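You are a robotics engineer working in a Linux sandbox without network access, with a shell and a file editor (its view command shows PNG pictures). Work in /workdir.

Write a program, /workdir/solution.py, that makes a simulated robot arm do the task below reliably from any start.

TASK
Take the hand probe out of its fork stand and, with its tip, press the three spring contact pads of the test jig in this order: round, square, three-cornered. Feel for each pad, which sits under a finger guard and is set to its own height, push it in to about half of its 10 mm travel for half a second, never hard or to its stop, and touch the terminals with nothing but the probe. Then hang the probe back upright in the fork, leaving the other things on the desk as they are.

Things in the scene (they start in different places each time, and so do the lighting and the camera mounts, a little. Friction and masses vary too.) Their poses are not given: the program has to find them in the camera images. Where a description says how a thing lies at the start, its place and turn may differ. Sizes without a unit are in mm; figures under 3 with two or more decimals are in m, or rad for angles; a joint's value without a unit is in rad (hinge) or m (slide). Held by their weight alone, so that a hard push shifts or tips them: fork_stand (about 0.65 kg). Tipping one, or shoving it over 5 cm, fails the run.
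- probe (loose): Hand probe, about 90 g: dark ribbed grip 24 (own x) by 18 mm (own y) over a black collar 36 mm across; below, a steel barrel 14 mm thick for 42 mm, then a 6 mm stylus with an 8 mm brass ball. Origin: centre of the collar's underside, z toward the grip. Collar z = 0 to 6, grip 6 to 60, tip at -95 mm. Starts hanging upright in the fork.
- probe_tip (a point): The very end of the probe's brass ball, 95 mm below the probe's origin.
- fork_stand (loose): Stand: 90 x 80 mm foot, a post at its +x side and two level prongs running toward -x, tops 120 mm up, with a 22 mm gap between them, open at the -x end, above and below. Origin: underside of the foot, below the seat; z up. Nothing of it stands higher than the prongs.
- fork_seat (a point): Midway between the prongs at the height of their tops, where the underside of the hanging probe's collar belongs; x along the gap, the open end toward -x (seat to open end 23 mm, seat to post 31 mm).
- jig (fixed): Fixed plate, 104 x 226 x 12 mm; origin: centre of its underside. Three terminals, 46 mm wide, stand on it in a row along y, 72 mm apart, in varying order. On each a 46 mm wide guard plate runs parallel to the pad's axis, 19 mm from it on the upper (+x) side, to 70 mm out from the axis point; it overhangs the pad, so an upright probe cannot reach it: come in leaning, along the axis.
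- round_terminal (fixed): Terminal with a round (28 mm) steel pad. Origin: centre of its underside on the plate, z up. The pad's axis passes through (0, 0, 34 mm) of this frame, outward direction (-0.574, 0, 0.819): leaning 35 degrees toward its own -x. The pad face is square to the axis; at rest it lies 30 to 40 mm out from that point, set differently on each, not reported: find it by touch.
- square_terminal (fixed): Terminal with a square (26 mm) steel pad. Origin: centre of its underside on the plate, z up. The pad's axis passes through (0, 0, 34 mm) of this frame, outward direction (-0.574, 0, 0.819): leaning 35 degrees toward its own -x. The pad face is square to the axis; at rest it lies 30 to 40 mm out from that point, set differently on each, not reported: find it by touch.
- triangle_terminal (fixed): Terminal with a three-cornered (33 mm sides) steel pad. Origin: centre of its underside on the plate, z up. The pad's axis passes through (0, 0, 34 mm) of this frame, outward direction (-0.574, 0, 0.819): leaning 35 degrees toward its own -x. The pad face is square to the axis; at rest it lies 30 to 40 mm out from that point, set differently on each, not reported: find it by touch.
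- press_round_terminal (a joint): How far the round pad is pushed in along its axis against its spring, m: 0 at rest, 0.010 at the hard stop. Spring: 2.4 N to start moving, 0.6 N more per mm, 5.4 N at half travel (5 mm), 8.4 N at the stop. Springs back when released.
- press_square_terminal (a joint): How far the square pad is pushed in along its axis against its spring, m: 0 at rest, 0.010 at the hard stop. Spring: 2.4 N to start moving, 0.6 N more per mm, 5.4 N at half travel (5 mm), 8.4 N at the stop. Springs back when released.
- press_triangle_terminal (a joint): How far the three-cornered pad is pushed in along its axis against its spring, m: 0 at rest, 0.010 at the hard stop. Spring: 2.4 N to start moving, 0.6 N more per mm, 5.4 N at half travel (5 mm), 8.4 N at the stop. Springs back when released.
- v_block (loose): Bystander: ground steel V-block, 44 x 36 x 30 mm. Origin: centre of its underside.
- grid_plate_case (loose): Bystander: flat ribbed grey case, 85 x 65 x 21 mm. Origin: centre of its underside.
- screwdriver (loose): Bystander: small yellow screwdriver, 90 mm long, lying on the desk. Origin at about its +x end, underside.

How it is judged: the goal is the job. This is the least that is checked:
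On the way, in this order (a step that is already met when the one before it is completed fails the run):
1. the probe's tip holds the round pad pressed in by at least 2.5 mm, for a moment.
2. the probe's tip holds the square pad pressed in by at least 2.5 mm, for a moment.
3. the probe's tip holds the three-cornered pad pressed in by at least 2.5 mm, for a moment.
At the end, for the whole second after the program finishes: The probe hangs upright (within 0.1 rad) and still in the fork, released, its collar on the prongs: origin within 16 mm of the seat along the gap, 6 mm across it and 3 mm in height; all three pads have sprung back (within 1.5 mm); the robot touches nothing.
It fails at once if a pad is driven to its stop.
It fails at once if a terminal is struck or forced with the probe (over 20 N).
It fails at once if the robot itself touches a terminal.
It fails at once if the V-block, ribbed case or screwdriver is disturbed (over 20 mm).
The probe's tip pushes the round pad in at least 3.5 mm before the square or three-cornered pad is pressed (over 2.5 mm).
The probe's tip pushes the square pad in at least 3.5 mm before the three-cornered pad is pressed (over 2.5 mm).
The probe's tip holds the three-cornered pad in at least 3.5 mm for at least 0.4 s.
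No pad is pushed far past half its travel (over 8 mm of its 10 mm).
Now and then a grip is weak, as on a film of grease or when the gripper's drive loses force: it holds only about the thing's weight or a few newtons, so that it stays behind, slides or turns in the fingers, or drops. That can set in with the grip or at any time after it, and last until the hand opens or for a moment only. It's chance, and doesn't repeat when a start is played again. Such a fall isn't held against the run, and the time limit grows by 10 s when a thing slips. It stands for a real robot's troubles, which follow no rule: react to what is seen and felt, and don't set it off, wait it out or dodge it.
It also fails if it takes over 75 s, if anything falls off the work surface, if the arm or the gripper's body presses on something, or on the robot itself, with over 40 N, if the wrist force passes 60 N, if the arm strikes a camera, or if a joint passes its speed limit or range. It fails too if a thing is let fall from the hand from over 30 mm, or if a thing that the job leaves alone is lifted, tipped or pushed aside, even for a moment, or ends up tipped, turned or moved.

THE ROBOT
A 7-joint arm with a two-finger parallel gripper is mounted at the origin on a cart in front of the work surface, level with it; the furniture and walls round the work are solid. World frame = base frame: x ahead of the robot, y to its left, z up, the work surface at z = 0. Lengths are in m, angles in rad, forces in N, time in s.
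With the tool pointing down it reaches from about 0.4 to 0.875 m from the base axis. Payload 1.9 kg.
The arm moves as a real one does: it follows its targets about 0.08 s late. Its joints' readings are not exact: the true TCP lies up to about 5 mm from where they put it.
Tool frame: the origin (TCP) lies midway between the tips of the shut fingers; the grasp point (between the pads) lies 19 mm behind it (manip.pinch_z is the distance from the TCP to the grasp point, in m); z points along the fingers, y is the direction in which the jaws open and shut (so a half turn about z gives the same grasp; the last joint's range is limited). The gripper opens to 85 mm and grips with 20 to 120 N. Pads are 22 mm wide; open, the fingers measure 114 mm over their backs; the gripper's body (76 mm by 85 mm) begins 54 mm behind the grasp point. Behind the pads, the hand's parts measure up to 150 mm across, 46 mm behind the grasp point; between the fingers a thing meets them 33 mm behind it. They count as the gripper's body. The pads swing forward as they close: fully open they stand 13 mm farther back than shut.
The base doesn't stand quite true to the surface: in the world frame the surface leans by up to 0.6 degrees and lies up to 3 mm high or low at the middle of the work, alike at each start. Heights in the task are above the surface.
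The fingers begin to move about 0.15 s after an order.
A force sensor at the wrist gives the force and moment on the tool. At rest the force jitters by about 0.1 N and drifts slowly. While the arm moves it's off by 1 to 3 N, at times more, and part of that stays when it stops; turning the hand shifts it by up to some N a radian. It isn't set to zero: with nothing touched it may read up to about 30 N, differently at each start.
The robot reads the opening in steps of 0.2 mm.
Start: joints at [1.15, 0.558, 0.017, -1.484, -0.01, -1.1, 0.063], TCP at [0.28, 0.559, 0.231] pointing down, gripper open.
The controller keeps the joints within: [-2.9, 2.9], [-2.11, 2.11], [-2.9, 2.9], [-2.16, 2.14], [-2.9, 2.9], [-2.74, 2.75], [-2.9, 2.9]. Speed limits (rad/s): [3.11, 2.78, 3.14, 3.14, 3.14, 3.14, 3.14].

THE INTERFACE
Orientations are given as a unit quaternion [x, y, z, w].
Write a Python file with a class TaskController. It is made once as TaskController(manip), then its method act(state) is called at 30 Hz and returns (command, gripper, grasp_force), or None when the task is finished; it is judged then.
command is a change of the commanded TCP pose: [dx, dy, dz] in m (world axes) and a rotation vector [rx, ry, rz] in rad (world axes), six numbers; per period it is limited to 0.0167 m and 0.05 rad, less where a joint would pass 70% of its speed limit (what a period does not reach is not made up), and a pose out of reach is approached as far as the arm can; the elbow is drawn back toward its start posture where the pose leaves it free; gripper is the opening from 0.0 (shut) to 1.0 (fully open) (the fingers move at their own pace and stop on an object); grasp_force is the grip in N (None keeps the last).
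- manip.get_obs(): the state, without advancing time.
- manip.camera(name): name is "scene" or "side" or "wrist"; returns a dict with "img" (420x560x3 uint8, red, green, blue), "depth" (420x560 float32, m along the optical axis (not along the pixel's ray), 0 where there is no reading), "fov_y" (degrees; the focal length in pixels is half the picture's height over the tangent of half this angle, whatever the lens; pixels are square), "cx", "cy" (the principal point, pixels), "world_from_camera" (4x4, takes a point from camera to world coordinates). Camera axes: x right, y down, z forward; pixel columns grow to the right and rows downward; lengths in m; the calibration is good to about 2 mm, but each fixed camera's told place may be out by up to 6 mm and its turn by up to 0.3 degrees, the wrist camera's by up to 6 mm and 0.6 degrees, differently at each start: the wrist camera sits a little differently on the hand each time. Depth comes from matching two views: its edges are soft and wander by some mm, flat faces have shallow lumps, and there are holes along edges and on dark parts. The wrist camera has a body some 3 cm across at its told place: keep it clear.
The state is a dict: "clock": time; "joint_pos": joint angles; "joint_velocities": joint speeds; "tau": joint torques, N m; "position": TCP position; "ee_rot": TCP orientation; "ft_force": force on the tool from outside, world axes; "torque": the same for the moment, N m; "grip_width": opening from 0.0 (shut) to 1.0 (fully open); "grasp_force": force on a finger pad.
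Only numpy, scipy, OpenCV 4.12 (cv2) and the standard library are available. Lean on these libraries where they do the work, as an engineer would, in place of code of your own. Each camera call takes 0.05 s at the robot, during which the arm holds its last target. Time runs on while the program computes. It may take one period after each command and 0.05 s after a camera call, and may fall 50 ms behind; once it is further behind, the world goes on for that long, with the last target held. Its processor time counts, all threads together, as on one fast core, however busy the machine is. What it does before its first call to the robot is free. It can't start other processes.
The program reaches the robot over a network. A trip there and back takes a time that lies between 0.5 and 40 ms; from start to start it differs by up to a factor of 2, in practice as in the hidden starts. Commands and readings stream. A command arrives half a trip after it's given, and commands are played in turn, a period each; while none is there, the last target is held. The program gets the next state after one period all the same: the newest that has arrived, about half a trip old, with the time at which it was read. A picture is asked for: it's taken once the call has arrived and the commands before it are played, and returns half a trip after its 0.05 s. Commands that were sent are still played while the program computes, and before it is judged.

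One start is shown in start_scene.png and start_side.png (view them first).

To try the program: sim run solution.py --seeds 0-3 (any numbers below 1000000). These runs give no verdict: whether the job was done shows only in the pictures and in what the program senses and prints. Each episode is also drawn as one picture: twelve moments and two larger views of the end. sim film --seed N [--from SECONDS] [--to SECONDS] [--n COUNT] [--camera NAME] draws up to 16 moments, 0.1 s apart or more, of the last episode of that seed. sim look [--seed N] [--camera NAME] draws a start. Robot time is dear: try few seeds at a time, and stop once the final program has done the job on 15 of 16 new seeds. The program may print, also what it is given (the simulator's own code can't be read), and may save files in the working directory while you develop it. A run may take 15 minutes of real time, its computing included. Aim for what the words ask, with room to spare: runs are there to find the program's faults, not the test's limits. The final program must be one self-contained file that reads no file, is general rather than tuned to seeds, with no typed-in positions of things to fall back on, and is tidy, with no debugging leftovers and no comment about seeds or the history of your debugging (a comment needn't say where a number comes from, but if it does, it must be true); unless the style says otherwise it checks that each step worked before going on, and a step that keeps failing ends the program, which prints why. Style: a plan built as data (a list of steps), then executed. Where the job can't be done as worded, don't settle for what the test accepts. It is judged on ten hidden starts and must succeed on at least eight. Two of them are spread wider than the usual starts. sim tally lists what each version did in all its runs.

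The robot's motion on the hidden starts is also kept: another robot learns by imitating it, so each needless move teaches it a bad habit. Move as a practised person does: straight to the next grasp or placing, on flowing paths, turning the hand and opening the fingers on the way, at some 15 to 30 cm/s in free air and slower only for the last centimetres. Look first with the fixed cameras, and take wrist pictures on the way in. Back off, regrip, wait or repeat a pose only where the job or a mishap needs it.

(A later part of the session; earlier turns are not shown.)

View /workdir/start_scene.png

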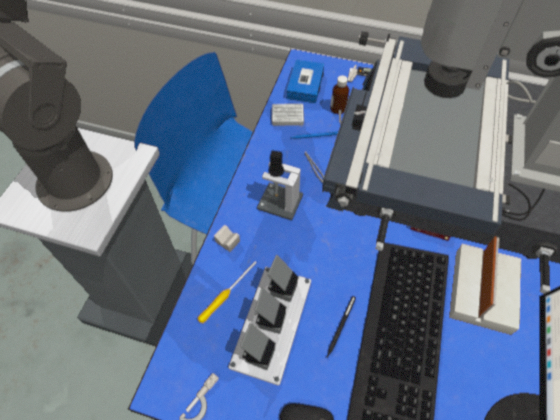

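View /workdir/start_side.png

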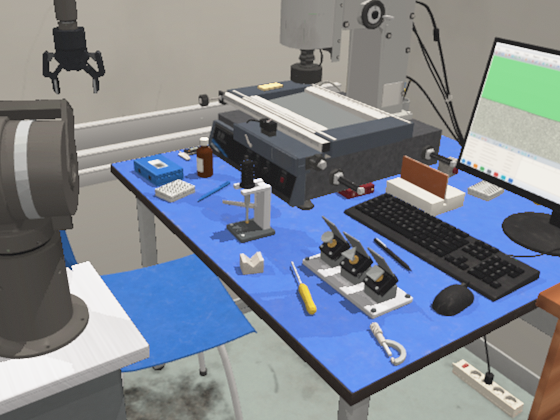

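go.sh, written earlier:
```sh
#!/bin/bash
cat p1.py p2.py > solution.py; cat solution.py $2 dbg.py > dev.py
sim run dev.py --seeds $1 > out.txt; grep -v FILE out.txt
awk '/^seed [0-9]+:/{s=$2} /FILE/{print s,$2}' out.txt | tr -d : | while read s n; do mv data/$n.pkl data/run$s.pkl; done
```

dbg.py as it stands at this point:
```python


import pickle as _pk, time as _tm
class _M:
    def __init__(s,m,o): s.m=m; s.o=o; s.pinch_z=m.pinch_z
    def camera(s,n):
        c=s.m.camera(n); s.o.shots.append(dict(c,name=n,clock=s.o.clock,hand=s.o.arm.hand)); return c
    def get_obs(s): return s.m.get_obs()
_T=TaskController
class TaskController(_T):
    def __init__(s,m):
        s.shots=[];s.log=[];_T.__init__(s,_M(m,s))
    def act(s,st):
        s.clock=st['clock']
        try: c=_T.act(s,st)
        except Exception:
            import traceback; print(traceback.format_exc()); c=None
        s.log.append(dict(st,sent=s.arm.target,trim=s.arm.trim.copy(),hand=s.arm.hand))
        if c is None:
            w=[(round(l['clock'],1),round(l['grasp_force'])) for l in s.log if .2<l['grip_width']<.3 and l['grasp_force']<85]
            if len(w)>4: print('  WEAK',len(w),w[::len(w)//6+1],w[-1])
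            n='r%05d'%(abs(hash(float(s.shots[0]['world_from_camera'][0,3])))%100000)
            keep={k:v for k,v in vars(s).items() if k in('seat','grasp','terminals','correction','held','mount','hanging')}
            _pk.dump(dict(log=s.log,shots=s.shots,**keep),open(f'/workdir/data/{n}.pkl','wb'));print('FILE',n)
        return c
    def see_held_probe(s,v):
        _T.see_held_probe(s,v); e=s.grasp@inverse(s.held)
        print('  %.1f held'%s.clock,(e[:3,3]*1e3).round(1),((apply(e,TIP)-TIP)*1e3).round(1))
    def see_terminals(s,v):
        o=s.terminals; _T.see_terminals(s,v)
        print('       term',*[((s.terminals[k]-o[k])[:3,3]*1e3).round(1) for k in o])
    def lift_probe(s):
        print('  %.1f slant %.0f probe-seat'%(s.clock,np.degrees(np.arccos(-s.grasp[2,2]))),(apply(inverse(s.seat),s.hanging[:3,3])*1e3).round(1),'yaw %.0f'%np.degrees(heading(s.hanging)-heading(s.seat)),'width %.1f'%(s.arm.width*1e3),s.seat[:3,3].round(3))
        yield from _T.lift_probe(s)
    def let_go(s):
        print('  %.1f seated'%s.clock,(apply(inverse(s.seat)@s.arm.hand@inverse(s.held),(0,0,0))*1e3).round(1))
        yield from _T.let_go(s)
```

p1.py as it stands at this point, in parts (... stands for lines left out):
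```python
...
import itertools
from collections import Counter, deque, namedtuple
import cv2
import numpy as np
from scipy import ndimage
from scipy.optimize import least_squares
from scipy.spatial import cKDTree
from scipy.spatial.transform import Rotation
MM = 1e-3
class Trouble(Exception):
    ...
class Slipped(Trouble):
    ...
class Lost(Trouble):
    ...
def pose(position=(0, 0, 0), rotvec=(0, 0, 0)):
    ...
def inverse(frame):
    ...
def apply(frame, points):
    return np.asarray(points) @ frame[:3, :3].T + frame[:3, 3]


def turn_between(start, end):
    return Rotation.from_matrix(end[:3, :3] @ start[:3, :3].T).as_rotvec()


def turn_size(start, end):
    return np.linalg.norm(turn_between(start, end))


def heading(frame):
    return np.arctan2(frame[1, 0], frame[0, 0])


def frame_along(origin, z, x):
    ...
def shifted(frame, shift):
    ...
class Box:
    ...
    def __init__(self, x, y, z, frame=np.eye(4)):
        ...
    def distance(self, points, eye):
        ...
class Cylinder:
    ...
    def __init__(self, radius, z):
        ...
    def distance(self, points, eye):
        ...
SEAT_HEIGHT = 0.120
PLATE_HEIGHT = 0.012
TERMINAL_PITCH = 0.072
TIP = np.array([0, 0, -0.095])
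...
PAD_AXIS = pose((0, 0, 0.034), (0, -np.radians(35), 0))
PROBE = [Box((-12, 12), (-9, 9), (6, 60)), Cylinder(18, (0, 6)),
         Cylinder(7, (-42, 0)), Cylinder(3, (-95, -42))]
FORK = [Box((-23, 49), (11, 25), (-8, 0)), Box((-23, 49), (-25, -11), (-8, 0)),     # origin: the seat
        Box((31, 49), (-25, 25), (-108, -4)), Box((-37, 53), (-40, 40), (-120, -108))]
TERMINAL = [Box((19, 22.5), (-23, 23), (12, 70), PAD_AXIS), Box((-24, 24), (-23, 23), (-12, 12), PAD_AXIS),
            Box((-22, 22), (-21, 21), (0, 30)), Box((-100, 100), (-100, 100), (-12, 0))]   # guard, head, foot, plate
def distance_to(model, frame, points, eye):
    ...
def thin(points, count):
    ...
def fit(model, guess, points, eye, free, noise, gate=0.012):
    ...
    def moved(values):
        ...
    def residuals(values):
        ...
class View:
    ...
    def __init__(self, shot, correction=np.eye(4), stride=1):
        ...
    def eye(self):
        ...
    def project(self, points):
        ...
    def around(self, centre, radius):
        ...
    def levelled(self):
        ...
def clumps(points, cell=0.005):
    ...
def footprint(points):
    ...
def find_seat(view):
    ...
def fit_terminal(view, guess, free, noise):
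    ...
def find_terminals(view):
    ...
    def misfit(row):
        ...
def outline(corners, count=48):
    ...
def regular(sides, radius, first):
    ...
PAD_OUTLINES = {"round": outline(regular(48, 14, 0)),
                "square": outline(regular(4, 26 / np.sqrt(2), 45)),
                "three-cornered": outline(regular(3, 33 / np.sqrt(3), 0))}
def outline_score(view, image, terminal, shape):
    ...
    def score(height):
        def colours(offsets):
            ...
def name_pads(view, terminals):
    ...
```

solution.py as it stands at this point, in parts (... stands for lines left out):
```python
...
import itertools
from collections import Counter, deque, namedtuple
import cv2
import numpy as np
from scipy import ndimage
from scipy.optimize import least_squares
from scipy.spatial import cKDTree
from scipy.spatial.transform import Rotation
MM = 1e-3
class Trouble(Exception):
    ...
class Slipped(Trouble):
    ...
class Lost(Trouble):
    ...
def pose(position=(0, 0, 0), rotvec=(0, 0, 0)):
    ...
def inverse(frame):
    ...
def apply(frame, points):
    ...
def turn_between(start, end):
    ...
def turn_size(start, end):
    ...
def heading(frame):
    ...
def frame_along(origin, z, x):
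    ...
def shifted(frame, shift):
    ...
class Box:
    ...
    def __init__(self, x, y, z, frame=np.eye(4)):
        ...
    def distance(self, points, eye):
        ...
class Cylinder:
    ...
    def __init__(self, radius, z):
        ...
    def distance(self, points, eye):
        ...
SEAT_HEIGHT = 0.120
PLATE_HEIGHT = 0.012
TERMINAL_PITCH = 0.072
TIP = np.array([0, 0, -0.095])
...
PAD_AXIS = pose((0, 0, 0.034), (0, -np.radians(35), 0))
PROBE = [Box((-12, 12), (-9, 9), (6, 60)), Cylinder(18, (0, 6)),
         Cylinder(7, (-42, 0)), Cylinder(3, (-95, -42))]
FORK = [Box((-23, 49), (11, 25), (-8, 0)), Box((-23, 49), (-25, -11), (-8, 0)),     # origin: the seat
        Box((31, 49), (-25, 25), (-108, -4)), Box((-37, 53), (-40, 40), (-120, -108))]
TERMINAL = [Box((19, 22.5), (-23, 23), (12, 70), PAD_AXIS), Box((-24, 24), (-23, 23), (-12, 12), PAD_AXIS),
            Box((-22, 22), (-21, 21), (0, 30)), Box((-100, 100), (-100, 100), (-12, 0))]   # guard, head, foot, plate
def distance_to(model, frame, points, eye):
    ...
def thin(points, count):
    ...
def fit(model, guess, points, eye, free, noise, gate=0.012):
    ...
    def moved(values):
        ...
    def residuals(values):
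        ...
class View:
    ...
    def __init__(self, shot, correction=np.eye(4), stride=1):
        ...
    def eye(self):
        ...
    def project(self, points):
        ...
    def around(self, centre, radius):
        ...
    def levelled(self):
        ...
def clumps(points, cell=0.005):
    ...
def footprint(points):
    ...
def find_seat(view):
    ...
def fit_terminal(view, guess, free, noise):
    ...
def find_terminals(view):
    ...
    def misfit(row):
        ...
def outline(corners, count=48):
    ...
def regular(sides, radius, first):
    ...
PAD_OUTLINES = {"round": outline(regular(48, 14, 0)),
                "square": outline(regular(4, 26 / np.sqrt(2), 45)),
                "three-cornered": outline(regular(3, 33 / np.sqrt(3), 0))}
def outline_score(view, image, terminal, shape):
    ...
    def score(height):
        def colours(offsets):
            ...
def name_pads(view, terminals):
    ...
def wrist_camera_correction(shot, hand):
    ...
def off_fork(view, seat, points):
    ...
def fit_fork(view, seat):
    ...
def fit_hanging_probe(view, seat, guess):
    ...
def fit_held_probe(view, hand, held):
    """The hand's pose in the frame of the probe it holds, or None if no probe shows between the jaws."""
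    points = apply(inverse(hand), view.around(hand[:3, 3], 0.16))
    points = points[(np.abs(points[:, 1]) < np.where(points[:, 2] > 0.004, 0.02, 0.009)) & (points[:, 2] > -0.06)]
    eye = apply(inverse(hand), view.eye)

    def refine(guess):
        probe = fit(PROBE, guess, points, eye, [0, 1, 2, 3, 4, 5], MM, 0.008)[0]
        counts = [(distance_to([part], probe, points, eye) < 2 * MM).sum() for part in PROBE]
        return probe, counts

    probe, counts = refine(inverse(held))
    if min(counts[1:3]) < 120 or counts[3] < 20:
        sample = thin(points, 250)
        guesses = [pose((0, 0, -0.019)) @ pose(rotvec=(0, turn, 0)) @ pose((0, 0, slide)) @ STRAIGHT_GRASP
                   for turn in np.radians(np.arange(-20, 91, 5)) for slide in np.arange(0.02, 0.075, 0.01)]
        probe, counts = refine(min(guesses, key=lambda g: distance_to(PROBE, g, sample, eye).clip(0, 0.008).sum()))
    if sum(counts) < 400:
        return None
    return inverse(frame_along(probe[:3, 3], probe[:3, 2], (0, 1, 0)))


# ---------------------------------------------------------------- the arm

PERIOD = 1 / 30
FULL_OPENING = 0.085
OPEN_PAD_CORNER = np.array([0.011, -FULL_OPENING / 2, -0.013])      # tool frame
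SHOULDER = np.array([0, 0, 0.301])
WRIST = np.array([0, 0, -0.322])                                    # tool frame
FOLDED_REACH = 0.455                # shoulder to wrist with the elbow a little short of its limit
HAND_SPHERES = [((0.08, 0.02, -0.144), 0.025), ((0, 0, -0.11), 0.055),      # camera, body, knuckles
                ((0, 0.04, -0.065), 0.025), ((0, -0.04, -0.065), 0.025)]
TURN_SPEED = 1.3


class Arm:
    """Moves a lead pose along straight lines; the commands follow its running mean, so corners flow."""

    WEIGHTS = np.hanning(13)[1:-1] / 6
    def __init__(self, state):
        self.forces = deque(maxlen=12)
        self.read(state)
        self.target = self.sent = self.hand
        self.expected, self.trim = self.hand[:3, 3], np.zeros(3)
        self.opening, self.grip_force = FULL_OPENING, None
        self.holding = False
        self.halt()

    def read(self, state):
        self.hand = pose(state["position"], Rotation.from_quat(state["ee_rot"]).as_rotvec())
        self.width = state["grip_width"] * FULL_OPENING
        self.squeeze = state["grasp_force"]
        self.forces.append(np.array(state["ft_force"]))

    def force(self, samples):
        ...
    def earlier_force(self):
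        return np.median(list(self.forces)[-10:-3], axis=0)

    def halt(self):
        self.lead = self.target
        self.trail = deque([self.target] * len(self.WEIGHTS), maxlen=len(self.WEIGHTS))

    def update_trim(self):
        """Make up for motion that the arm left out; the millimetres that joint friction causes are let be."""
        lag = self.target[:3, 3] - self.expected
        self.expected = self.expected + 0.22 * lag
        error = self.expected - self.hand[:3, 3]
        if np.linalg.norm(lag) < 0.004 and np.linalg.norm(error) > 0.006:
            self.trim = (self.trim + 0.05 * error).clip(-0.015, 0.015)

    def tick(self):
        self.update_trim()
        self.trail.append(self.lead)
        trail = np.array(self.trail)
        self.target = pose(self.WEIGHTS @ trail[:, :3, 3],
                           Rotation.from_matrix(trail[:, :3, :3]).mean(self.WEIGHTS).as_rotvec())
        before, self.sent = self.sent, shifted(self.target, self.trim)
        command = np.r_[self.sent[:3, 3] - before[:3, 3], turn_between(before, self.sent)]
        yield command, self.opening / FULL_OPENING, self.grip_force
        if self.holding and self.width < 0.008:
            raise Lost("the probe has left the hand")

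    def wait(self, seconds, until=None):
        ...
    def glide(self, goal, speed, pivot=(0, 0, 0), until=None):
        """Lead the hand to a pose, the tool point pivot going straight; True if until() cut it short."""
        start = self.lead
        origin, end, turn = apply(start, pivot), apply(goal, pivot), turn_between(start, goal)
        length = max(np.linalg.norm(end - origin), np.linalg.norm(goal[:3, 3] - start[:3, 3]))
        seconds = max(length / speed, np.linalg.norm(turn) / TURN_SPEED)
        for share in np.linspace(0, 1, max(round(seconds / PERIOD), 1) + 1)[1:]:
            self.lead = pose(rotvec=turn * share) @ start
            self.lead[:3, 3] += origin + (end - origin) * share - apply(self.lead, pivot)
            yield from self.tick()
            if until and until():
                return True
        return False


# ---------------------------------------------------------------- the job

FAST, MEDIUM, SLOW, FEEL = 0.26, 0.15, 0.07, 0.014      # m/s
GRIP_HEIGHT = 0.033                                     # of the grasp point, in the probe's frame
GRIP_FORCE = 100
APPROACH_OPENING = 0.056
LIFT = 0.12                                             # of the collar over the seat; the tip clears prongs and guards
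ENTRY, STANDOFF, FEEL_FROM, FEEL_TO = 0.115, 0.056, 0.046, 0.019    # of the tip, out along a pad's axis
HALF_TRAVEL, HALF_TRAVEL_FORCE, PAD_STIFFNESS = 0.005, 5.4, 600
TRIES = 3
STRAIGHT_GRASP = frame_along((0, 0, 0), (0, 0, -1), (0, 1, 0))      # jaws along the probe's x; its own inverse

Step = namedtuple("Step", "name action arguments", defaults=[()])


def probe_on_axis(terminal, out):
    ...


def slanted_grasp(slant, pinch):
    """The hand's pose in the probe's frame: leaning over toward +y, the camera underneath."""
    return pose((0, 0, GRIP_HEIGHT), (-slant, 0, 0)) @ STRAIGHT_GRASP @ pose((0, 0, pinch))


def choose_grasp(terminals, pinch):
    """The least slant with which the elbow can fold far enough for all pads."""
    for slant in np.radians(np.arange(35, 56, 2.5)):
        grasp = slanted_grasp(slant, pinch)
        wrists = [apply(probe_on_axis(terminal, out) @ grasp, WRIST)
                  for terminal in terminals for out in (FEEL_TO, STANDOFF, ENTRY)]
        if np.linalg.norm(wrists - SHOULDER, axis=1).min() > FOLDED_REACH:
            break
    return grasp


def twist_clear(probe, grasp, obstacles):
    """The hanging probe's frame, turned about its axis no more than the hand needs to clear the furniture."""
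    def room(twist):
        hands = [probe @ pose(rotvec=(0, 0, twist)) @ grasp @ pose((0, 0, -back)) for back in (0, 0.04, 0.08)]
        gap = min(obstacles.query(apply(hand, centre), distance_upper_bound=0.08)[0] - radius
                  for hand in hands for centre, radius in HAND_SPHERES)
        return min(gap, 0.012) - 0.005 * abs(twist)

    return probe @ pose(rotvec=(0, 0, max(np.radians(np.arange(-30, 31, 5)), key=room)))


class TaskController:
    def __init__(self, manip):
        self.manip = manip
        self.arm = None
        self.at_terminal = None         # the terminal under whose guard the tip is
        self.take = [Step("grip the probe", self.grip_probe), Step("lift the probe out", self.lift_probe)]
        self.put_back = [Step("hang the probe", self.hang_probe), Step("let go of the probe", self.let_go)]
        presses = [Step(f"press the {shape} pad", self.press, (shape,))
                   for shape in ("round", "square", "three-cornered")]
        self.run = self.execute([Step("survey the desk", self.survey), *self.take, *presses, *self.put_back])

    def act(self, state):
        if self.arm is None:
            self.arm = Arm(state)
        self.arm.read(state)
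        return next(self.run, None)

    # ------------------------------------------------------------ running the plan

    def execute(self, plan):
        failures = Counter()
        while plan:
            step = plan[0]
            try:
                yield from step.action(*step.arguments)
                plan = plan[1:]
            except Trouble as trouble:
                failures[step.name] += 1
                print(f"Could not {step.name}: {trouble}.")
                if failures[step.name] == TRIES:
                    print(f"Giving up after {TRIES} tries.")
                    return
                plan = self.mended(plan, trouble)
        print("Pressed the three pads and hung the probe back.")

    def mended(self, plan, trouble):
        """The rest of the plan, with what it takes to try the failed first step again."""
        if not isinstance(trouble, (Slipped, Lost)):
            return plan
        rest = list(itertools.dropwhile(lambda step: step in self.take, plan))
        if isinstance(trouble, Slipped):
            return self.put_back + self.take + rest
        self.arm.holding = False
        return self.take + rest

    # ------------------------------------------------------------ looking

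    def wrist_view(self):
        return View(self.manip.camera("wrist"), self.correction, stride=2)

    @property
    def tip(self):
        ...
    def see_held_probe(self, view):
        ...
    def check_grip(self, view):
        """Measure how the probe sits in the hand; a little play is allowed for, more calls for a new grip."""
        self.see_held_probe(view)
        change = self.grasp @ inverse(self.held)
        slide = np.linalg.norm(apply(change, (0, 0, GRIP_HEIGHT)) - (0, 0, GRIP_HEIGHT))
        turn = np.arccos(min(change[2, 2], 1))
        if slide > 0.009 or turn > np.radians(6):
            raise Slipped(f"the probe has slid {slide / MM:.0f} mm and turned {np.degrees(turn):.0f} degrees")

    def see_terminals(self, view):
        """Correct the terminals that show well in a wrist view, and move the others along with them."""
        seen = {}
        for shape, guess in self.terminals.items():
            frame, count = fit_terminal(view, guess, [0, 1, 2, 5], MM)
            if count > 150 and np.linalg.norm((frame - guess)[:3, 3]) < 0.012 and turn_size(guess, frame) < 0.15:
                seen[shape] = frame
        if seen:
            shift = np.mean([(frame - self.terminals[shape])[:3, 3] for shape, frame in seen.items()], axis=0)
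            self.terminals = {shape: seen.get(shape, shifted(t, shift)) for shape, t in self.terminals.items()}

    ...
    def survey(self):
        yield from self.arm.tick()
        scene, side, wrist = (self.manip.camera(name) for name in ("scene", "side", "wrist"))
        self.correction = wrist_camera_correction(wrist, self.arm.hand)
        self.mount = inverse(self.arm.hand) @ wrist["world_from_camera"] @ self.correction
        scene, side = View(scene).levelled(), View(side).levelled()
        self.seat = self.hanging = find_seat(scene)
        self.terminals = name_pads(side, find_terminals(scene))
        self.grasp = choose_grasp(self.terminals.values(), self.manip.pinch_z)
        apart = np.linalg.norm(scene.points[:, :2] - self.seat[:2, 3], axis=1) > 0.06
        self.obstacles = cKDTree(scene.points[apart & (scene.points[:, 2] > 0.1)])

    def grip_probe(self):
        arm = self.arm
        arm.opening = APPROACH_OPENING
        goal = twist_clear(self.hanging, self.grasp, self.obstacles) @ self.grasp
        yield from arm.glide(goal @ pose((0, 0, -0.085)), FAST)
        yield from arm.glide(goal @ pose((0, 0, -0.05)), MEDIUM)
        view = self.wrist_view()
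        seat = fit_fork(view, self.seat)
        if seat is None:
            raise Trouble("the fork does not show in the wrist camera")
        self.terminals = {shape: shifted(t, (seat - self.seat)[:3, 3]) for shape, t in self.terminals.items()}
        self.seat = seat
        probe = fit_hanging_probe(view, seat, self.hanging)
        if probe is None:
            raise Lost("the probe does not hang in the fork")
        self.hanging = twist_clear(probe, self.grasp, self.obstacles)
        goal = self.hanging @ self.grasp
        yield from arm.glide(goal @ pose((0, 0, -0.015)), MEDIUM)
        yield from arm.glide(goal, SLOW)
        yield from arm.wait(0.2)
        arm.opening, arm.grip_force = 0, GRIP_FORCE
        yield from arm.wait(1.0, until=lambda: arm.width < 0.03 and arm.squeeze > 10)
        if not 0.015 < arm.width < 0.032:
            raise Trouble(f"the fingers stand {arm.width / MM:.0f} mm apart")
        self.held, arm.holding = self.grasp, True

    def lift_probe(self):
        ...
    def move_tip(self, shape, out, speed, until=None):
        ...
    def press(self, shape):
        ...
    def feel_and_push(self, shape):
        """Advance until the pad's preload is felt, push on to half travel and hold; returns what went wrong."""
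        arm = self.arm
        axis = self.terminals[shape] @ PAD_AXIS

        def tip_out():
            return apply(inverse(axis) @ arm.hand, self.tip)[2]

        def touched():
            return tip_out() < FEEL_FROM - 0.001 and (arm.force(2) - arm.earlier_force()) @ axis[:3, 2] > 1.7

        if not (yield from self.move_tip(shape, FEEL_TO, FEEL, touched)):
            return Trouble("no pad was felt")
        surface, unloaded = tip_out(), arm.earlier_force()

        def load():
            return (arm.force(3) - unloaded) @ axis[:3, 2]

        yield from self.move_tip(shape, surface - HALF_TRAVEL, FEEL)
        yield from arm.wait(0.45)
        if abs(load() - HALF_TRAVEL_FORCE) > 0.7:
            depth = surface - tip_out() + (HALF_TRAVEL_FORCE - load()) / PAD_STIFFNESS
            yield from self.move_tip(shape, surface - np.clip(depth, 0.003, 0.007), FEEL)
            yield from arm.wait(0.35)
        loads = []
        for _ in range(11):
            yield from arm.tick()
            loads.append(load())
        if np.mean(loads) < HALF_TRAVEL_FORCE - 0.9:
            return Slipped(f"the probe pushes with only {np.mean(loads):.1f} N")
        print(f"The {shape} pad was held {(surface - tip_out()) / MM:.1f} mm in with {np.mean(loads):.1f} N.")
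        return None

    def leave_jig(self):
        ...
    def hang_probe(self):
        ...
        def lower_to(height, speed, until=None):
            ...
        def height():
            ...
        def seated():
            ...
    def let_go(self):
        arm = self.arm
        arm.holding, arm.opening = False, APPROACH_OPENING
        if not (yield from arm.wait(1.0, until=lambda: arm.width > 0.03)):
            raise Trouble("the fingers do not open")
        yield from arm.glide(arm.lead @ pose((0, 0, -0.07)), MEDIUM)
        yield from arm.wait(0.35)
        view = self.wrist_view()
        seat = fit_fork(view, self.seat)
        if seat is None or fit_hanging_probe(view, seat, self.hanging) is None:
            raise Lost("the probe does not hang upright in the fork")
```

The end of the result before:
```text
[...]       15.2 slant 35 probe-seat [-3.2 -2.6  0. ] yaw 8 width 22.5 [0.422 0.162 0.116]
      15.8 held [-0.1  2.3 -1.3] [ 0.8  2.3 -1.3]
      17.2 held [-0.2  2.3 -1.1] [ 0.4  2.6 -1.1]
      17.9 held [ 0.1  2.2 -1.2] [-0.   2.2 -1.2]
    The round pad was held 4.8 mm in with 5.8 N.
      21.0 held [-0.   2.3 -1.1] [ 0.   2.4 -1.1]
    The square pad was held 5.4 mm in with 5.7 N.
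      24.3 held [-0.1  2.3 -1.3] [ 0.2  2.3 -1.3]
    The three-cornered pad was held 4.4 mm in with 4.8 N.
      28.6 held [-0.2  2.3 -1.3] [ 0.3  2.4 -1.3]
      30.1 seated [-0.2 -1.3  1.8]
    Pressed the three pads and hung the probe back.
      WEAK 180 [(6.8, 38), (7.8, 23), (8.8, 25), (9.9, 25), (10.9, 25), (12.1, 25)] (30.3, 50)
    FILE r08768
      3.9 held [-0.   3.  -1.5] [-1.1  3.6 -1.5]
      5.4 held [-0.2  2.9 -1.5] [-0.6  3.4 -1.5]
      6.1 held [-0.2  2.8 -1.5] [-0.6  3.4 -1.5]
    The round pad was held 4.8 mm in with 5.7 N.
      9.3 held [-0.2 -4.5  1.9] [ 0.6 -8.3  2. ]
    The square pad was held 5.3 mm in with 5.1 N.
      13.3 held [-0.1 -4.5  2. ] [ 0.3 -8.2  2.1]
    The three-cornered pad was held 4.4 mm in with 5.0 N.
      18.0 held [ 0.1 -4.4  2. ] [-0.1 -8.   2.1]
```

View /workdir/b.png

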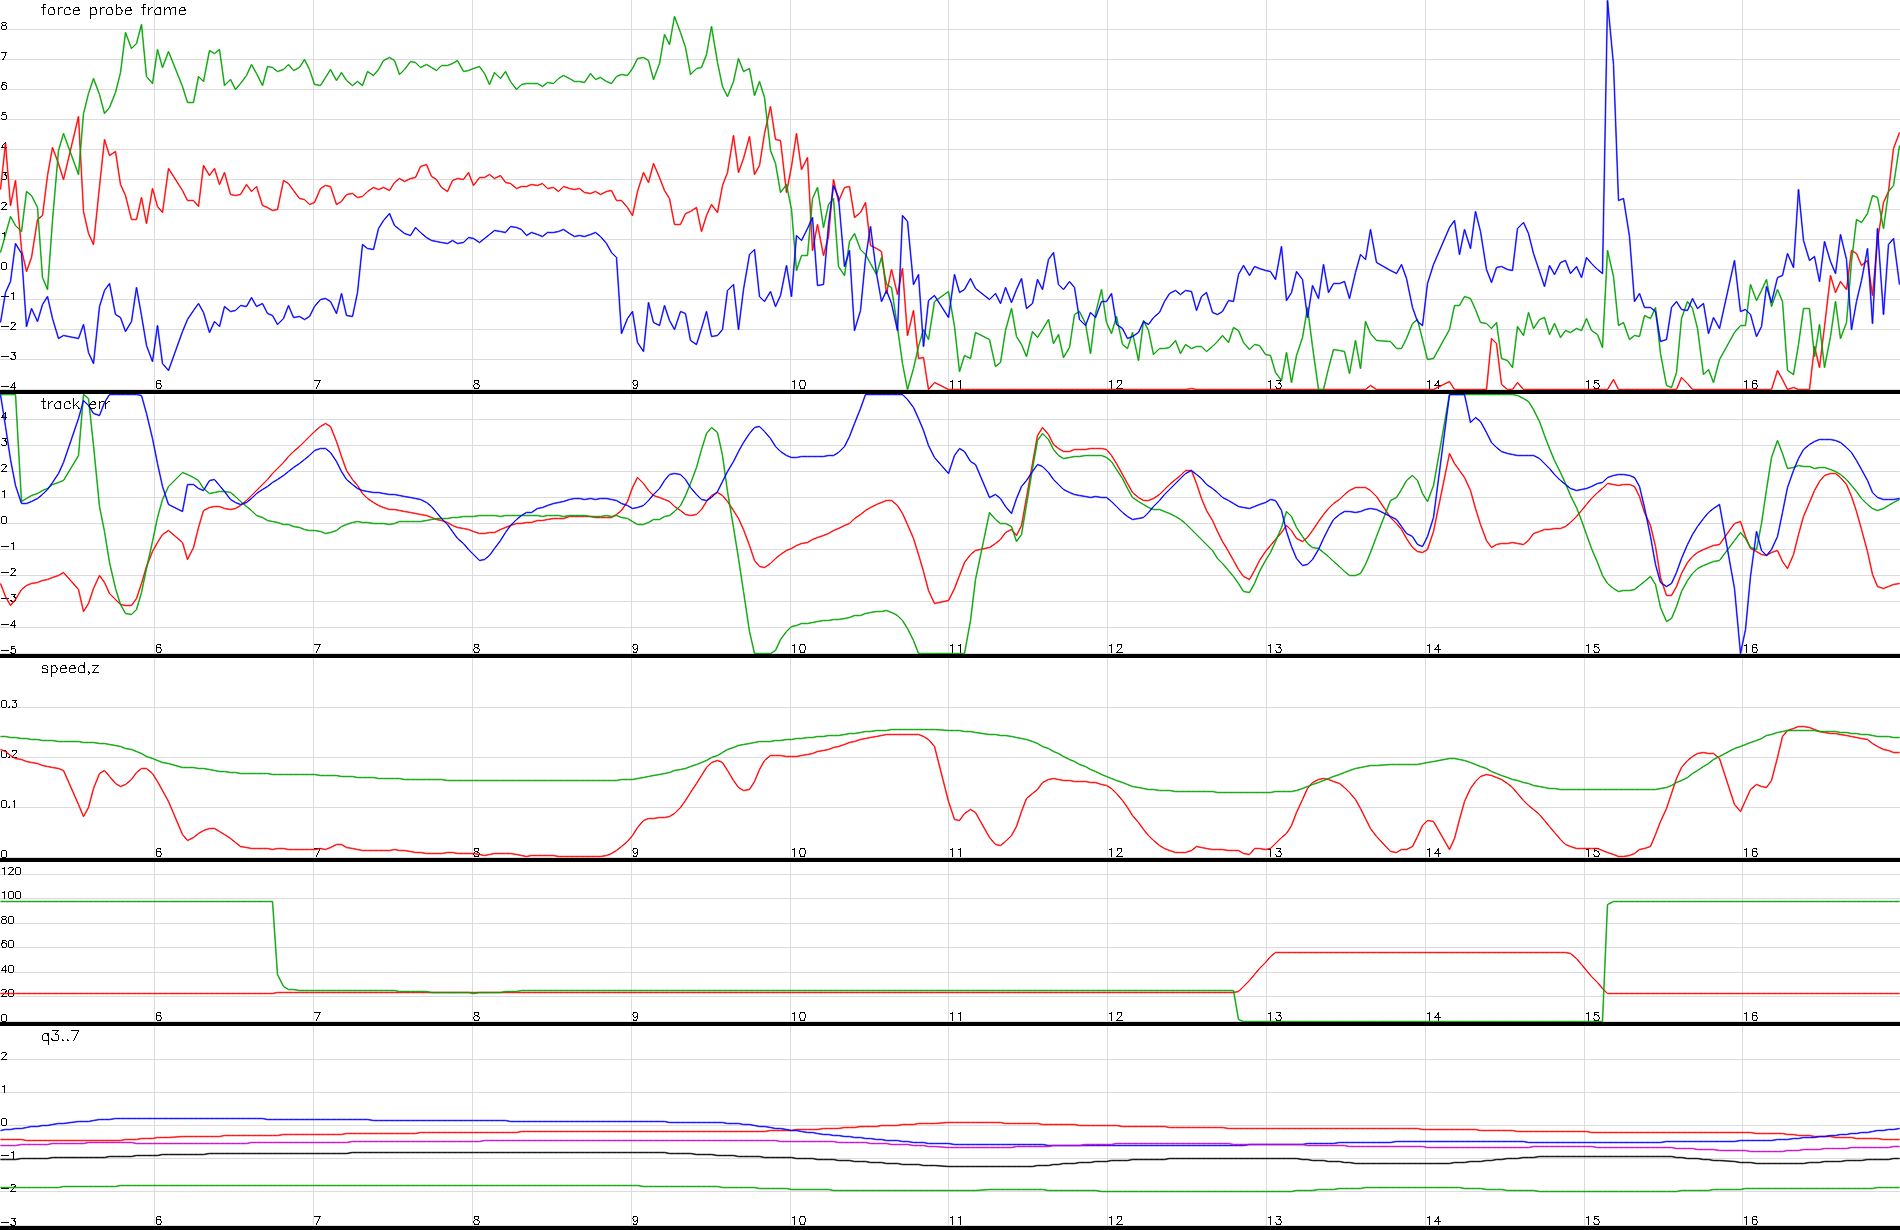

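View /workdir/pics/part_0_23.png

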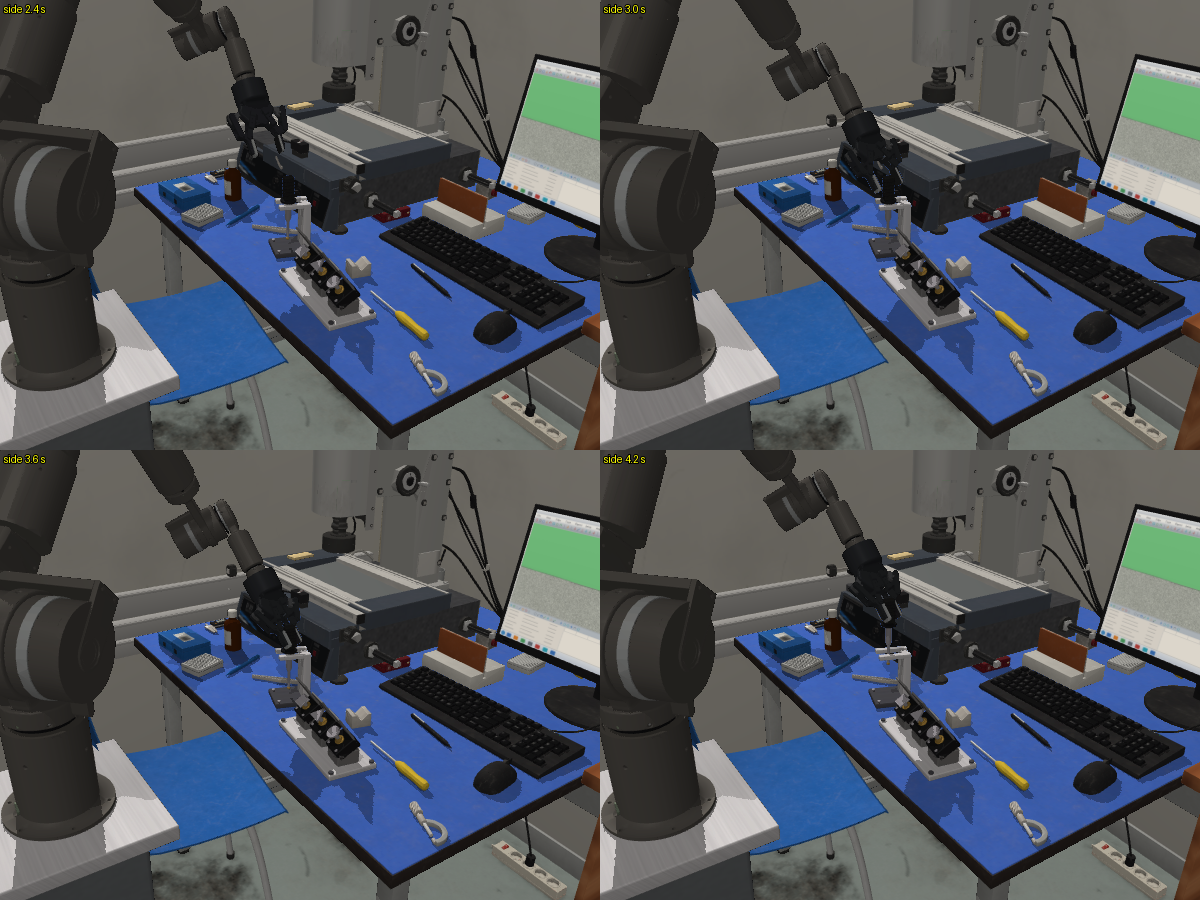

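```bash
cd /workdir; python3 - <<'E'
s=open('p2.py').read()
def rep(a,b,n=1):
    global s
    assert s.count(a)>=1,a
    s=s.replace(a,b)
def between(a,b,new):
    global s
    i=s.index(a);j=s.index(b,i);s=s[:i]+new+s[j:]

rep('''

# ---------------------------------------------------------------- the arm
''','''

def find_fallen_probe(view, earlier):
    """The probe's pose among what is new in a levelled view since an earlier one, and the points that bear it out."""
    low = view.points[(view.points[:, 2] > 0.004) & (view.points[:, 2] < 0.14)]
    new = low[cKDTree(earlier.points).query(low, distance_upper_bound=0.01)[0] > 0.007]
    found = [(None, 0)]
    for clump in clumps(new, 0.012) if len(new) else []:
        centre = clump.mean(axis=0)
        axis = np.linalg.svd(clump - centre, full_matrices=False)[2][0]
        guesses = [probe_face_up(centre, way * axis) @ pose((0, -0.008, slide))
                   for way in (1, -1) for slide in np.arange(-0.04, 0.03, 0.005)]
        guesses.sort(key=lambda g: distance_to(ROLLED_PROBE, g, clump, view.eye).clip(0, 0.008).sum())
        found += [fit(ROLLED_PROBE, guess, clump, view.eye, [0, 1, 2, 3, 4], 1.5 * MM) for guess in guesses[:4]]
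    return max(found, key=lambda result: result[1])


def probe_face_up(origin, axis):
    """The frame of a lying probe, rolled so that its x axis is level and its +y side up."""
    return frame_along(origin, axis, np.cross((0, 0, 1), axis))


# ---------------------------------------------------------------- the arm
''')
between("HAND_SPHERES =","TURN_SPEED",'''HAND_SPHERES = [((0.08, 0.02, -0.144), 0.025), ((0, 0, -0.11), 0.055), (WRIST, 0.1),    # camera, body, wrist
                ((0, 0.04, -0.065), 0.025), ((0, -0.04, -0.065), 0.025),                # knuckles
                ((0, 0.032, -0.025), 0.012), ((0, -0.032, -0.025), 0.012)]              # fingers
''')
rep('''        self.target = self.sent = self.hand
        self.expected, self.trim = self.hand[:3, 3], np.zeros(3)
''','''        self.target = self.expected = self.hand
''')
between("    def update_trim","        if self.holding and",'''    def shortfall(self):
        """Motion that the arm has left out, beyond its usual lag and the millimetres that friction costs."""
        lag = change_between(self.expected, self.target)
        self.expected = changed(self.expected, 0.22 * lag)
        error = change_between(self.hand, self.expected).reshape(2, 3)
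        usual = (0.007, 0.025) + 0.6 * np.linalg.norm(lag.reshape(2, 3), axis=1)
        return (error * (np.linalg.norm(error, axis=1) > usual)[:, None]).ravel()

    def tick(self):
        catch_up = 0.08 * self.shortfall()
        self.trail.append(self.lead)
        trail, before = np.array(self.trail), self.target
        self.target = pose(self.WEIGHTS @ trail[:, :3, 3],
                           Rotation.from_matrix(trail[:, :3, :3]).mean(self.WEIGHTS).as_rotvec())
        yield change_between(before, self.target) + catch_up, self.opening / FULL_OPENING, self.grip_force
''')
rep('''        self.forces.append(np.array''','''        self.squeezes.append(state["grasp_force"])
        self.forces.append(np.array''')
rep('''        self.squeeze = state["grasp_force"]
''','')
rep("self.forces = deque(maxlen=12)","self.forces, self.squeezes = deque(maxlen=12), deque(maxlen=12)")

between("def choose_grasp","class TaskController",'''def within_reach(hands):
    return all(np.linalg.norm(apply(hand, WRIST) - SHOULDER) > FOLDED_REACH for hand in hands)


def approach(hand):
    return [hand @ pose((0, 0, -back)) for back in (0, 0.04, 0.08)]


def clearance(hand, obstacles):
    """The hand's least distance from the obstacles on its way in to a pose; 12 mm counts as plenty."""
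    centres, radii = zip(*HAND_SPHERES)
    distances = obstacles.query([apply(h, centres) for h in approach(hand)], distance_upper_bound=0.12)[0]
    return min((distances - radii).min(), 0.012)


def choose_grasp(terminals, pinch):
    """The least slant with which the elbow can fold far enough for all pads."""
    for slant in np.radians(np.arange(35, 56, 2.5)):
        grasp = slanted_grasp(slant, pinch)
        if within_reach(probe_on_axis(t, out) @ grasp for t in terminals for out in (FEEL_TO, STANDOFF, ENTRY)):
            break
    return grasp


def twist_clear(probe, grasp, obstacles):
    """The hanging probe's frame, turned about its axis no more than the hand needs to clear the furniture."""
    def merit(twist):
        return clearance(probe @ pose(rotvec=(0, 0, twist)) @ grasp, obstacles) - 0.005 * abs(twist)

    return probe @ pose(rotvec=(0, 0, max(np.radians(np.arange(-30, 31, 5)), key=merit)))


def choose_pickup(probe, obstacles, pinch):
    """A grasp on the fallen probe that is within reach and keeps the fingers off the desk and its things."""
    options = []
    for slant, roll in itertools.product(np.radians(np.arange(45, 96, 5)), np.radians([0, -15, 15])):
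        grasp = pose(rotvec=(0, 0, roll)) @ pose((0, 0.005, 0)) @ slanted_grasp(slant, pinch)
        if within_reach(approach(probe @ grasp)[:1]):
            options.append((clearance(probe @ grasp, obstacles) - 0.003 * (slant + abs(roll)), grasp))
    merit, grasp = max(options, key=lambda option: option[0], default=(-np.inf, None))
    if merit < -0.008:
        raise Trouble("the probe lies where the hand cannot get at it")
    return grasp


''')

between("        self.take = [","    def act",'''        self.take = [Step("grip the probe", self.grip_probe), Step("lift the probe out", self.lift_probe)]
        self.put_back = [Step("hang the probe", self.hang_probe), Step("let go of the probe", self.let_go)]
        self.check = Step("see the probe hanging", self.check_hanging)
        presses = [Step(f"press the {shape} pad", self.press, (shape,))
                   for shape in ("round", "square", "three-cornered")]
        self.run = self.execute([Step("survey the desk", self.survey),
                                 *self.take, *presses, *self.put_back, self.check])

''')
between("    def execute","    # ------------------------------------------------------------ looking",'''    def execute(self, plan):
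        """Run the steps in turn. A step may return further steps, which then come next."""
        failures = Counter()
        while plan:
            step = plan[0]
            try:
                further = yield from step.action(*step.arguments)
                plan = (further or []) + plan[1:]
            except Trouble as trouble:
                failures[step.name] += 1
                print(f"Could not {step.name}: {trouble}.")
                if failures[step.name] == TRIES:
                    print(f"Giving up after {TRIES} tries.")
                    return
                plan = self.mended(plan, trouble)
        print("Pressed the three pads and hung the probe back.")

    def mended(self, plan, trouble):
        """The rest of the plan, led by the steps that get the probe back into the fork for a new grip."""
        if not isinstance(trouble, (Slipped, Lost)):
            return plan
        presses = [step for step in plan if step.action == self.press]
        rest = (self.take + presses + self.put_back if presses else []) + [self.check]
        return (self.put_back if isinstance(trouble, Slipped) else [Step("find the probe", self.find_probe)]) + rest

''')
rep('''        if slide > 0.009 or''','''        if max(self.arm.squeezes) < GRIP_FORCE / 2:
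            raise Slipped(f"the fingers hold with only {max(self.arm.squeezes):.0f} N")
        if slide > 0.009 or''')
between("        scene, side = View(scene)","        self.seat = self.hanging",'''        scene, side = View(scene).levelled(), View(side).levelled()
        self.surveyed = {"scene": scene, "side": side}
''')
rep("self.seat = self.hanging = find_seat(scene)","self.seat = self.hanging = self.surveyed_seat = find_seat(scene)")
between("        apart = np","    def grip_probe",'''        height = scene.points[:, 2]
        on_probe = (np.linalg.norm(scene.points[:, :2] - self.seat[:2, 3], axis=1) < 0.04) & (height > 0.11)
        self.obstacles = cKDTree(scene.points[(height > 0.015) & ~on_probe])

''')
between("        yield from arm.glide(goal @ pose((0, 0, -0.015)), MEDIUM)","    def lift_probe",'''        yield from self.close_on(goal)
        self.held = self.grasp

    def close_on(self, goal):
        arm = self.arm
        yield from arm.glide(goal @ pose((0, 0, -0.015)), MEDIUM)
        yield from arm.glide(goal, SLOW)
        yield from arm.wait(0.2)
        arm.opening, arm.grip_force = 0, GRIP_FORCE
        firm = yield from arm.wait(0.8, until=lambda: arm.squeezes[-1] > 0.6 * GRIP_FORCE and arm.width < 0.032)
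        if not firm or arm.width < 0.015:
            raise Trouble(f"the fingers hold with {arm.squeezes[-1]:.0f} N, {arm.width / MM:.0f} mm apart")
        arm.holding = True

''')
rep('''        self.hanging = twist_clear(probe, self.grasp, self.obstacles)
        goal = self.hanging @ self.grasp
        yield from self.close_on(goal)
''','''        self.hanging = twist_clear(probe, self.grasp, self.obstacles)
        yield from self.close_on(self.hanging @ self.grasp)
''')
between("        def touched():\n            return tip_out()","        yield from self.move_tip(shape, surface - HALF",'''        def load():
            return (arm.force(2) - unloaded) @ axis[:3, 2]

        def touched():
            jump = (arm.force(2) - arm.earlier_force()) @ axis[:3, 2]
            return load() > 4 or (jump > 1.7 and tip_out() < FEEL_FROM - 0.001)

        unloaded = arm.earlier_force()
        if not (yield from self.move_tip(shape, FEEL_TO, FEEL, touched)):
            return Trouble("no pad was felt")
        if (arm.earlier_force() - unloaded) @ axis[:3, 2] < 2:
            unloaded = arm.earlier_force()
        surface = tip_out() + max(load() - 3, 0) / PAD_STIFFNESS
''')
rep('''        if abs(load() - HALF_TRAVEL_FORCE) > 0.7:
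            depth = surface - tip_out() + (HALF_TRAVEL_FORCE - load()) / PAD_STIFFNESS
''','''        if abs(load(3) - HALF_TRAVEL_FORCE) > 0.7:
            depth = surface - tip_out() + (HALF_TRAVEL_FORCE - load(3)) / PAD_STIFFNESS
''')
rep('''        def load():
            return (arm.force(2) - unloaded)''','''        def load(samples=2):
            return (arm.force(samples) - unloaded)''')
between("        loads = []","        return None",'''        yield from arm.wait(0.37)
        if load(11) < HALF_TRAVEL_FORCE - 0.9:
            return Slipped(f"the probe pushes with only {load(11):.1f} N")
        print(f"The {shape} pad was held {(surface - tip_out()) / MM:.1f} mm in with {load(11):.1f} N.")
''')
i=s.index("        yield from arm.glide(arm.lead @ pose((0, 0, -0.07)), MEDIUM)")
s=s[:i]+'''        yield from arm.glide(arm.lead @ pose((0, 0, -0.07)), MEDIUM)

    def check_hanging(self):
        yield from self.arm.wait(0.35)
        view = self.wrist_view()
        seat = fit_fork(view, self.seat)
        if seat is None or fit_hanging_probe(view, seat, self.hanging) is None:
            raise Lost("the probe does not hang upright in the fork")

    # ------------------------------------------------------------ after a drop

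    def find_probe(self):
        """Go and look in the fork; if the probe is not there, return the steps that fetch it from where it fell."""
        arm = self.arm
        arm.halt()
        arm.holding, arm.opening = False, APPROACH_OPENING
        lookout = self.hanging @ self.grasp @ pose((0, 0, -0.1))
        yield from arm.glide(shifted(arm.lead, (0, 0, max(lookout[2, 3] - arm.lead[2, 3], 0))), MEDIUM)
        yield from self.swing_to(lookout)
        yield from arm.wait(0.5)
        if fit_hanging_probe(self.wrist_view(), self.seat, self.hanging) is not None:
            return []
        sightings = [find_fallen_probe(View(self.manip.camera(name)).levelled(), earlier)
                     for name, earlier in self.surveyed.items()]
        probe, count = max(sightings, key=lambda sighting: sighting[1])
        if count < 40:
            raise Trouble("it is neither in the fork nor to be seen on the desk")
        probe = probe_face_up(probe[:3, 3] + (self.seat - self.surveyed_seat)[:3, 3], probe[:3, 2])
        return [Step("pick the probe up", self.pick_up, (probe,)), *self.put_back]

    def swing_to(self, goal):
        """Move by way of a pose that faces the camera away from the base, so the last joint stays in its range."""
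        start = self.arm.lead
        yaws = [np.arctan2(*(hand[:2, 1] * (1, -1))) for hand in (start, goal)]
        if abs(yaws[1] - yaws[0]) > 2.5:
            halfway = (start[:3, 3] + goal[:3, 3]) / 2
            yield from self.arm.glide(frame_along(halfway, (0, 0, -1), halfway), FAST)
        yield from self.arm.glide(goal, FAST)

    def pick_up(self, probe):
        arm = self.arm
        grasp = choose_pickup(probe, self.obstacles, self.manip.pinch_z)
        near = probe @ grasp @ pose((0, 0, -0.07))
        yield from self.swing_to(shifted(near, (0, 0, CARRY_HEIGHT - near[2, 3])))
        yield from arm.glide(near, MEDIUM)
        yield from arm.wait(0.3)
        view = self.wrist_view()
        points = view.around(probe[:3, 3], 0.1)
        points = points[points[:, 2] > self.seat[2, 3] - SEAT_HEIGHT + 0.005]
        probe, count = fit(ROLLED_PROBE, probe, points, view.eye, [0, 1, 2, 3, 4], 1.5 * MM, 0.015)
        if count < 200:
            raise Lost("the probe does not show in the wrist camera")
        try:
            yield from self.close_on(probe_face_up(probe[:3, 3], probe[:3, 2]) @ grasp)
        except Trouble as trouble:
            raise Lost(trouble) from None
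        self.held = grasp
        yield from arm.glide(shifted(arm.lead, (0, 0, CARRY_HEIGHT - arm.lead[2, 3])), MEDIUM)
        self.see_held_probe(self.wrist_view())
        self.hanging = twist_clear(self.seat, self.held, self.obstacles)
        yield from self.swing_to(shifted(self.hanging, (0, 0, LIFT + 0.02)) @ self.held)
        yield from arm.wait(0.4)
'''
rep("        arm.holding, arm.opening = False, APPROACH_OPENING\n        lookout","        arm.holding, arm.opening, self.at_terminal = False, APPROACH_OPENING, None\n        lookout")
rep("ENTRY, STANDOFF,","CARRY_HEIGHT = 0.24                                     # of the hand, with a fallen probe\nENTRY, STANDOFF,") if False else None
s=s.replace("\nENTRY, STANDOFF,","\nCARRY_HEIGHT = 0.24                                     # of the hand, to and from a fallen probe\nENTRY, STANDOFF,")
open('p2.py','w').write(s)

s=open('p1.py').read()
rep('''def turn_size(start, end):
    return np.linalg.norm(turn_between(start, end))
''','''def change_between(start, end):
    """Shift and rotation vector, in world axes, that lead from one pose to the other."""
    return np.r_[end[:3, 3] - start[:3, 3], turn_between(start, end)]


def changed(frame, change):
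    result = pose(rotvec=change[3:]) @ frame
    result[:3, 3] = frame[:3, 3] + change[:3]
    return result
''')
rep("FORK = [","ROLLED_PROBE = [Cylinder(11, (6, 60))] + PROBE[1:]     # for when its turn about its own axis is unknown\nFORK = [")
open('p1.py','w').write(s)
s=open('p2.py').read()
rep('''            if count > 150 and np.linalg.norm((frame - guess)[:3, 3]) < 0.012 and turn_size(guess, frame) < 0.15:''','''            change = change_between(guess, frame)
            if count > 150 and np.linalg.norm(change[:3]) < 0.014 and abs(change[5]) < 0.15:''')
open('p2.py','w').write(s)
s=open('dbg.py').read()
s=s.replace(",trim=s.arm.trim.copy()","").replace("        s.log.append(dict(st,","        if c is not None and 'INJECT' in globals(): c=INJECT(s,st,c)\n        s.log.append(dict(st,")
s+='''    def pick_up(s,p):
        print('  %.1f fallen'%s.clock,p[:3,3].round(3),p[:3,2].round(2))
        yield from _T.pick_up(s,p)
        print('  %.1f slant'%s.clock,np.degrees(np.arccos(-s.held[2,2])))
_sf=Arm.shortfall
def _s(a):
    e=_sf(a); a.nsf=getattr(a,'nsf',0)+bool(e.any()); return e
Arm.shortfall=_s
'''
s=s.replace("            n='r%05d'","            print('  catchups',s.arm.nsf)\n            n='r%05d'")
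open('dbg.py','w').write(s)
E
cat > inj.py <<'E'

def INJECT(s,st,c):
    # test only: drop the probe once, at a start-dependent moment
    k=abs(hash(float(s.shots[0]['world_from_camera'][0,3])))%4 if s.shots else 0
    if s.arm.holding and not hasattr(s,'t0'): s.t0=st['clock']
    if hasattr(s,'t0'):
        t=st['clock']-s.t0-[1.5,2.6,5.6,3.5][k]
        if 0<t<.45:
            if t<.04: print('  INJECT',st['clock'])
            return c[0],.42,c[2]
    return c
E
./go.sh 101-104 inj.py | grep -vE "term " | cut -c1-200
```

```text
seed 101: ran (8.8 s, 0.35 s of it while the program computed)
  peaks (forces smoothed over 0.04 s; joint_speed as a share of its limit): {'wrist_N': 4.73, 'joint_speed': 0.25}
  printed:
      3.3 slant 35 probe-seat [1.1 0.1 0. ] yaw 6 width 22.5 [0.464 0.162 0.116]
      4.0 held [-0.   0.5 -1.9] [-1.5  0.1 -1.9]
      INJECT 4.85
    Could not press the round pad: the probe does not show between the fingers.
      7.2 fallen [0.628 0.416 0.054] [ 0.16 -0.87  0.48]
    Could not pick the probe up: the probe lies where the hand cannot get at it.
      7.2 fallen [0.628 0.416 0.054] [ 0.16 -0.87  0.48]
    Could not pick the probe up: the probe lies where the hand cannot get at it.
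      7.2 fallen [0.628 0.416 0.054] [ 0.16 -0.87  0.48]
    Could not pick the probe up: the probe lies where the hand cannot get at it.
    Giving up after 3 tries.
      catchups 4
seed 102: ran (9.62 s, 0.47 s of it while the program computed)
  peaks (forces smoothed over 0.04 s; joint_speed as a share of its limit): {'wrist_N': 8.29, 'joint_speed': 0.22}
  printed:
      3.0 slant 38 probe-seat [ 4.  -0.1  0. ] yaw 1 width 22.5 [0.43  0.22  0.115]
      3.7 held [-0.   0.9 -0.9] [ 0.1  0.6 -0.9]
      INJECT 4.5417
    Could not press the round pad: the probe does not show between the fingers.
    Could not find the probe: it is neither in the fork nor to be seen on the desk.
      7.9 fallen [ 0.503 -0.061  0.051] [ 0.47  0.17 -0.87]
    Could not pick the probe up: the probe lies where the hand cannot get at it.
      7.9 fallen [ 0.503 -0.061  0.051] [ 0.47  0.17 -0.87]
    Could not pick the probe up: the probe lies where the hand cannot get at it.
      7.9 fallen [ 0.503 -0.061  0.051] [ 0.47  0.17 -0.87]
    Could not pick the probe up: the probe lies where the hand cannot get at it.
    Giving up after 3 tries.
      catchups 3
seed 103: stopped at 11.43 s: the arm or the gripper's body pressed on something with over 40 N (gripper body on vms_c8) (11.43 s, 0.58 s of it while the program computed)
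  peaks (forces smoothed over 0.04 s; joint_speed as a share of its limit): {'wrist_N': 60.5, 'joint_speed': 0.45}
  printed:
      3.8 slant 35 probe-seat [4.4 0.3 0. ] yaw -1 width 22.5 [0.514 0.135 0.115]
      4.5 held [ 0.4 -0.1 -0.9] [ 0.7 -0.9 -0.9]
      INJECT 5.35
      5.5 held [ 0.3  0.1 -0.6] [ 1.  -0.6 -0.6]
    Could not press the round pad: the probe has left the hand.
      7.8 fallen [0.625 0.312 0.069] [ 0.12  0.99 -0.04]
seed 104: ran (8.9 s, 0.39 s of it while the program computed)
  peaks (forces smoothed over 0.04 s; joint_speed as a share of its limit): {'wrist_N': 5.77, 'joint_speed': 0.24}
  printed:
      3.3 slant 35 probe-seat [-1.5 -0.5  0. ] yaw 8 width 22.5 [0.42  0.162 0.116]
      4.0 held [ 0.1  0.4 -1.2] [ 0.4  0.6 -1.2]
      INJECT 4.8333
    Could not press the round pad: the probe does not show between the fingers.
      7.3 fallen [0.553 0.414 0.032] [-0.09 -0.32  0.94]
    Could not pick the probe up: the probe lies where the hand cannot get at it.
      7.3 fallen [0.553 0.414 0.032] [-0.09 -0.32  0.94]
    Could not pick the probe up: the probe lies where the hand cannot get at it.
      7.3 fallen [0.553 0.414 0.032] [-0.09 -0.32  0.94]
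    Could not pick the probe up: the probe lies where the hand cannot get at it.
    Giving up after 3 tries.
      WEAK 5 [(5.0, 52), (5.5, 0), (5.6, 0), (5.8, 0), (5.8, 0)] (5.8, 0)
      catchups 3
seed 101 drawn, picture: /workdir/pics/film_57_101.png
seed 102 drawn, picture: /workdir/pics/film_57_102.png
seed 103 drawn, picture: /workdir/pics/film_57_103.png
seed 104 drawn, picture: /workdir/pics/film_57_104.png
4 run
```

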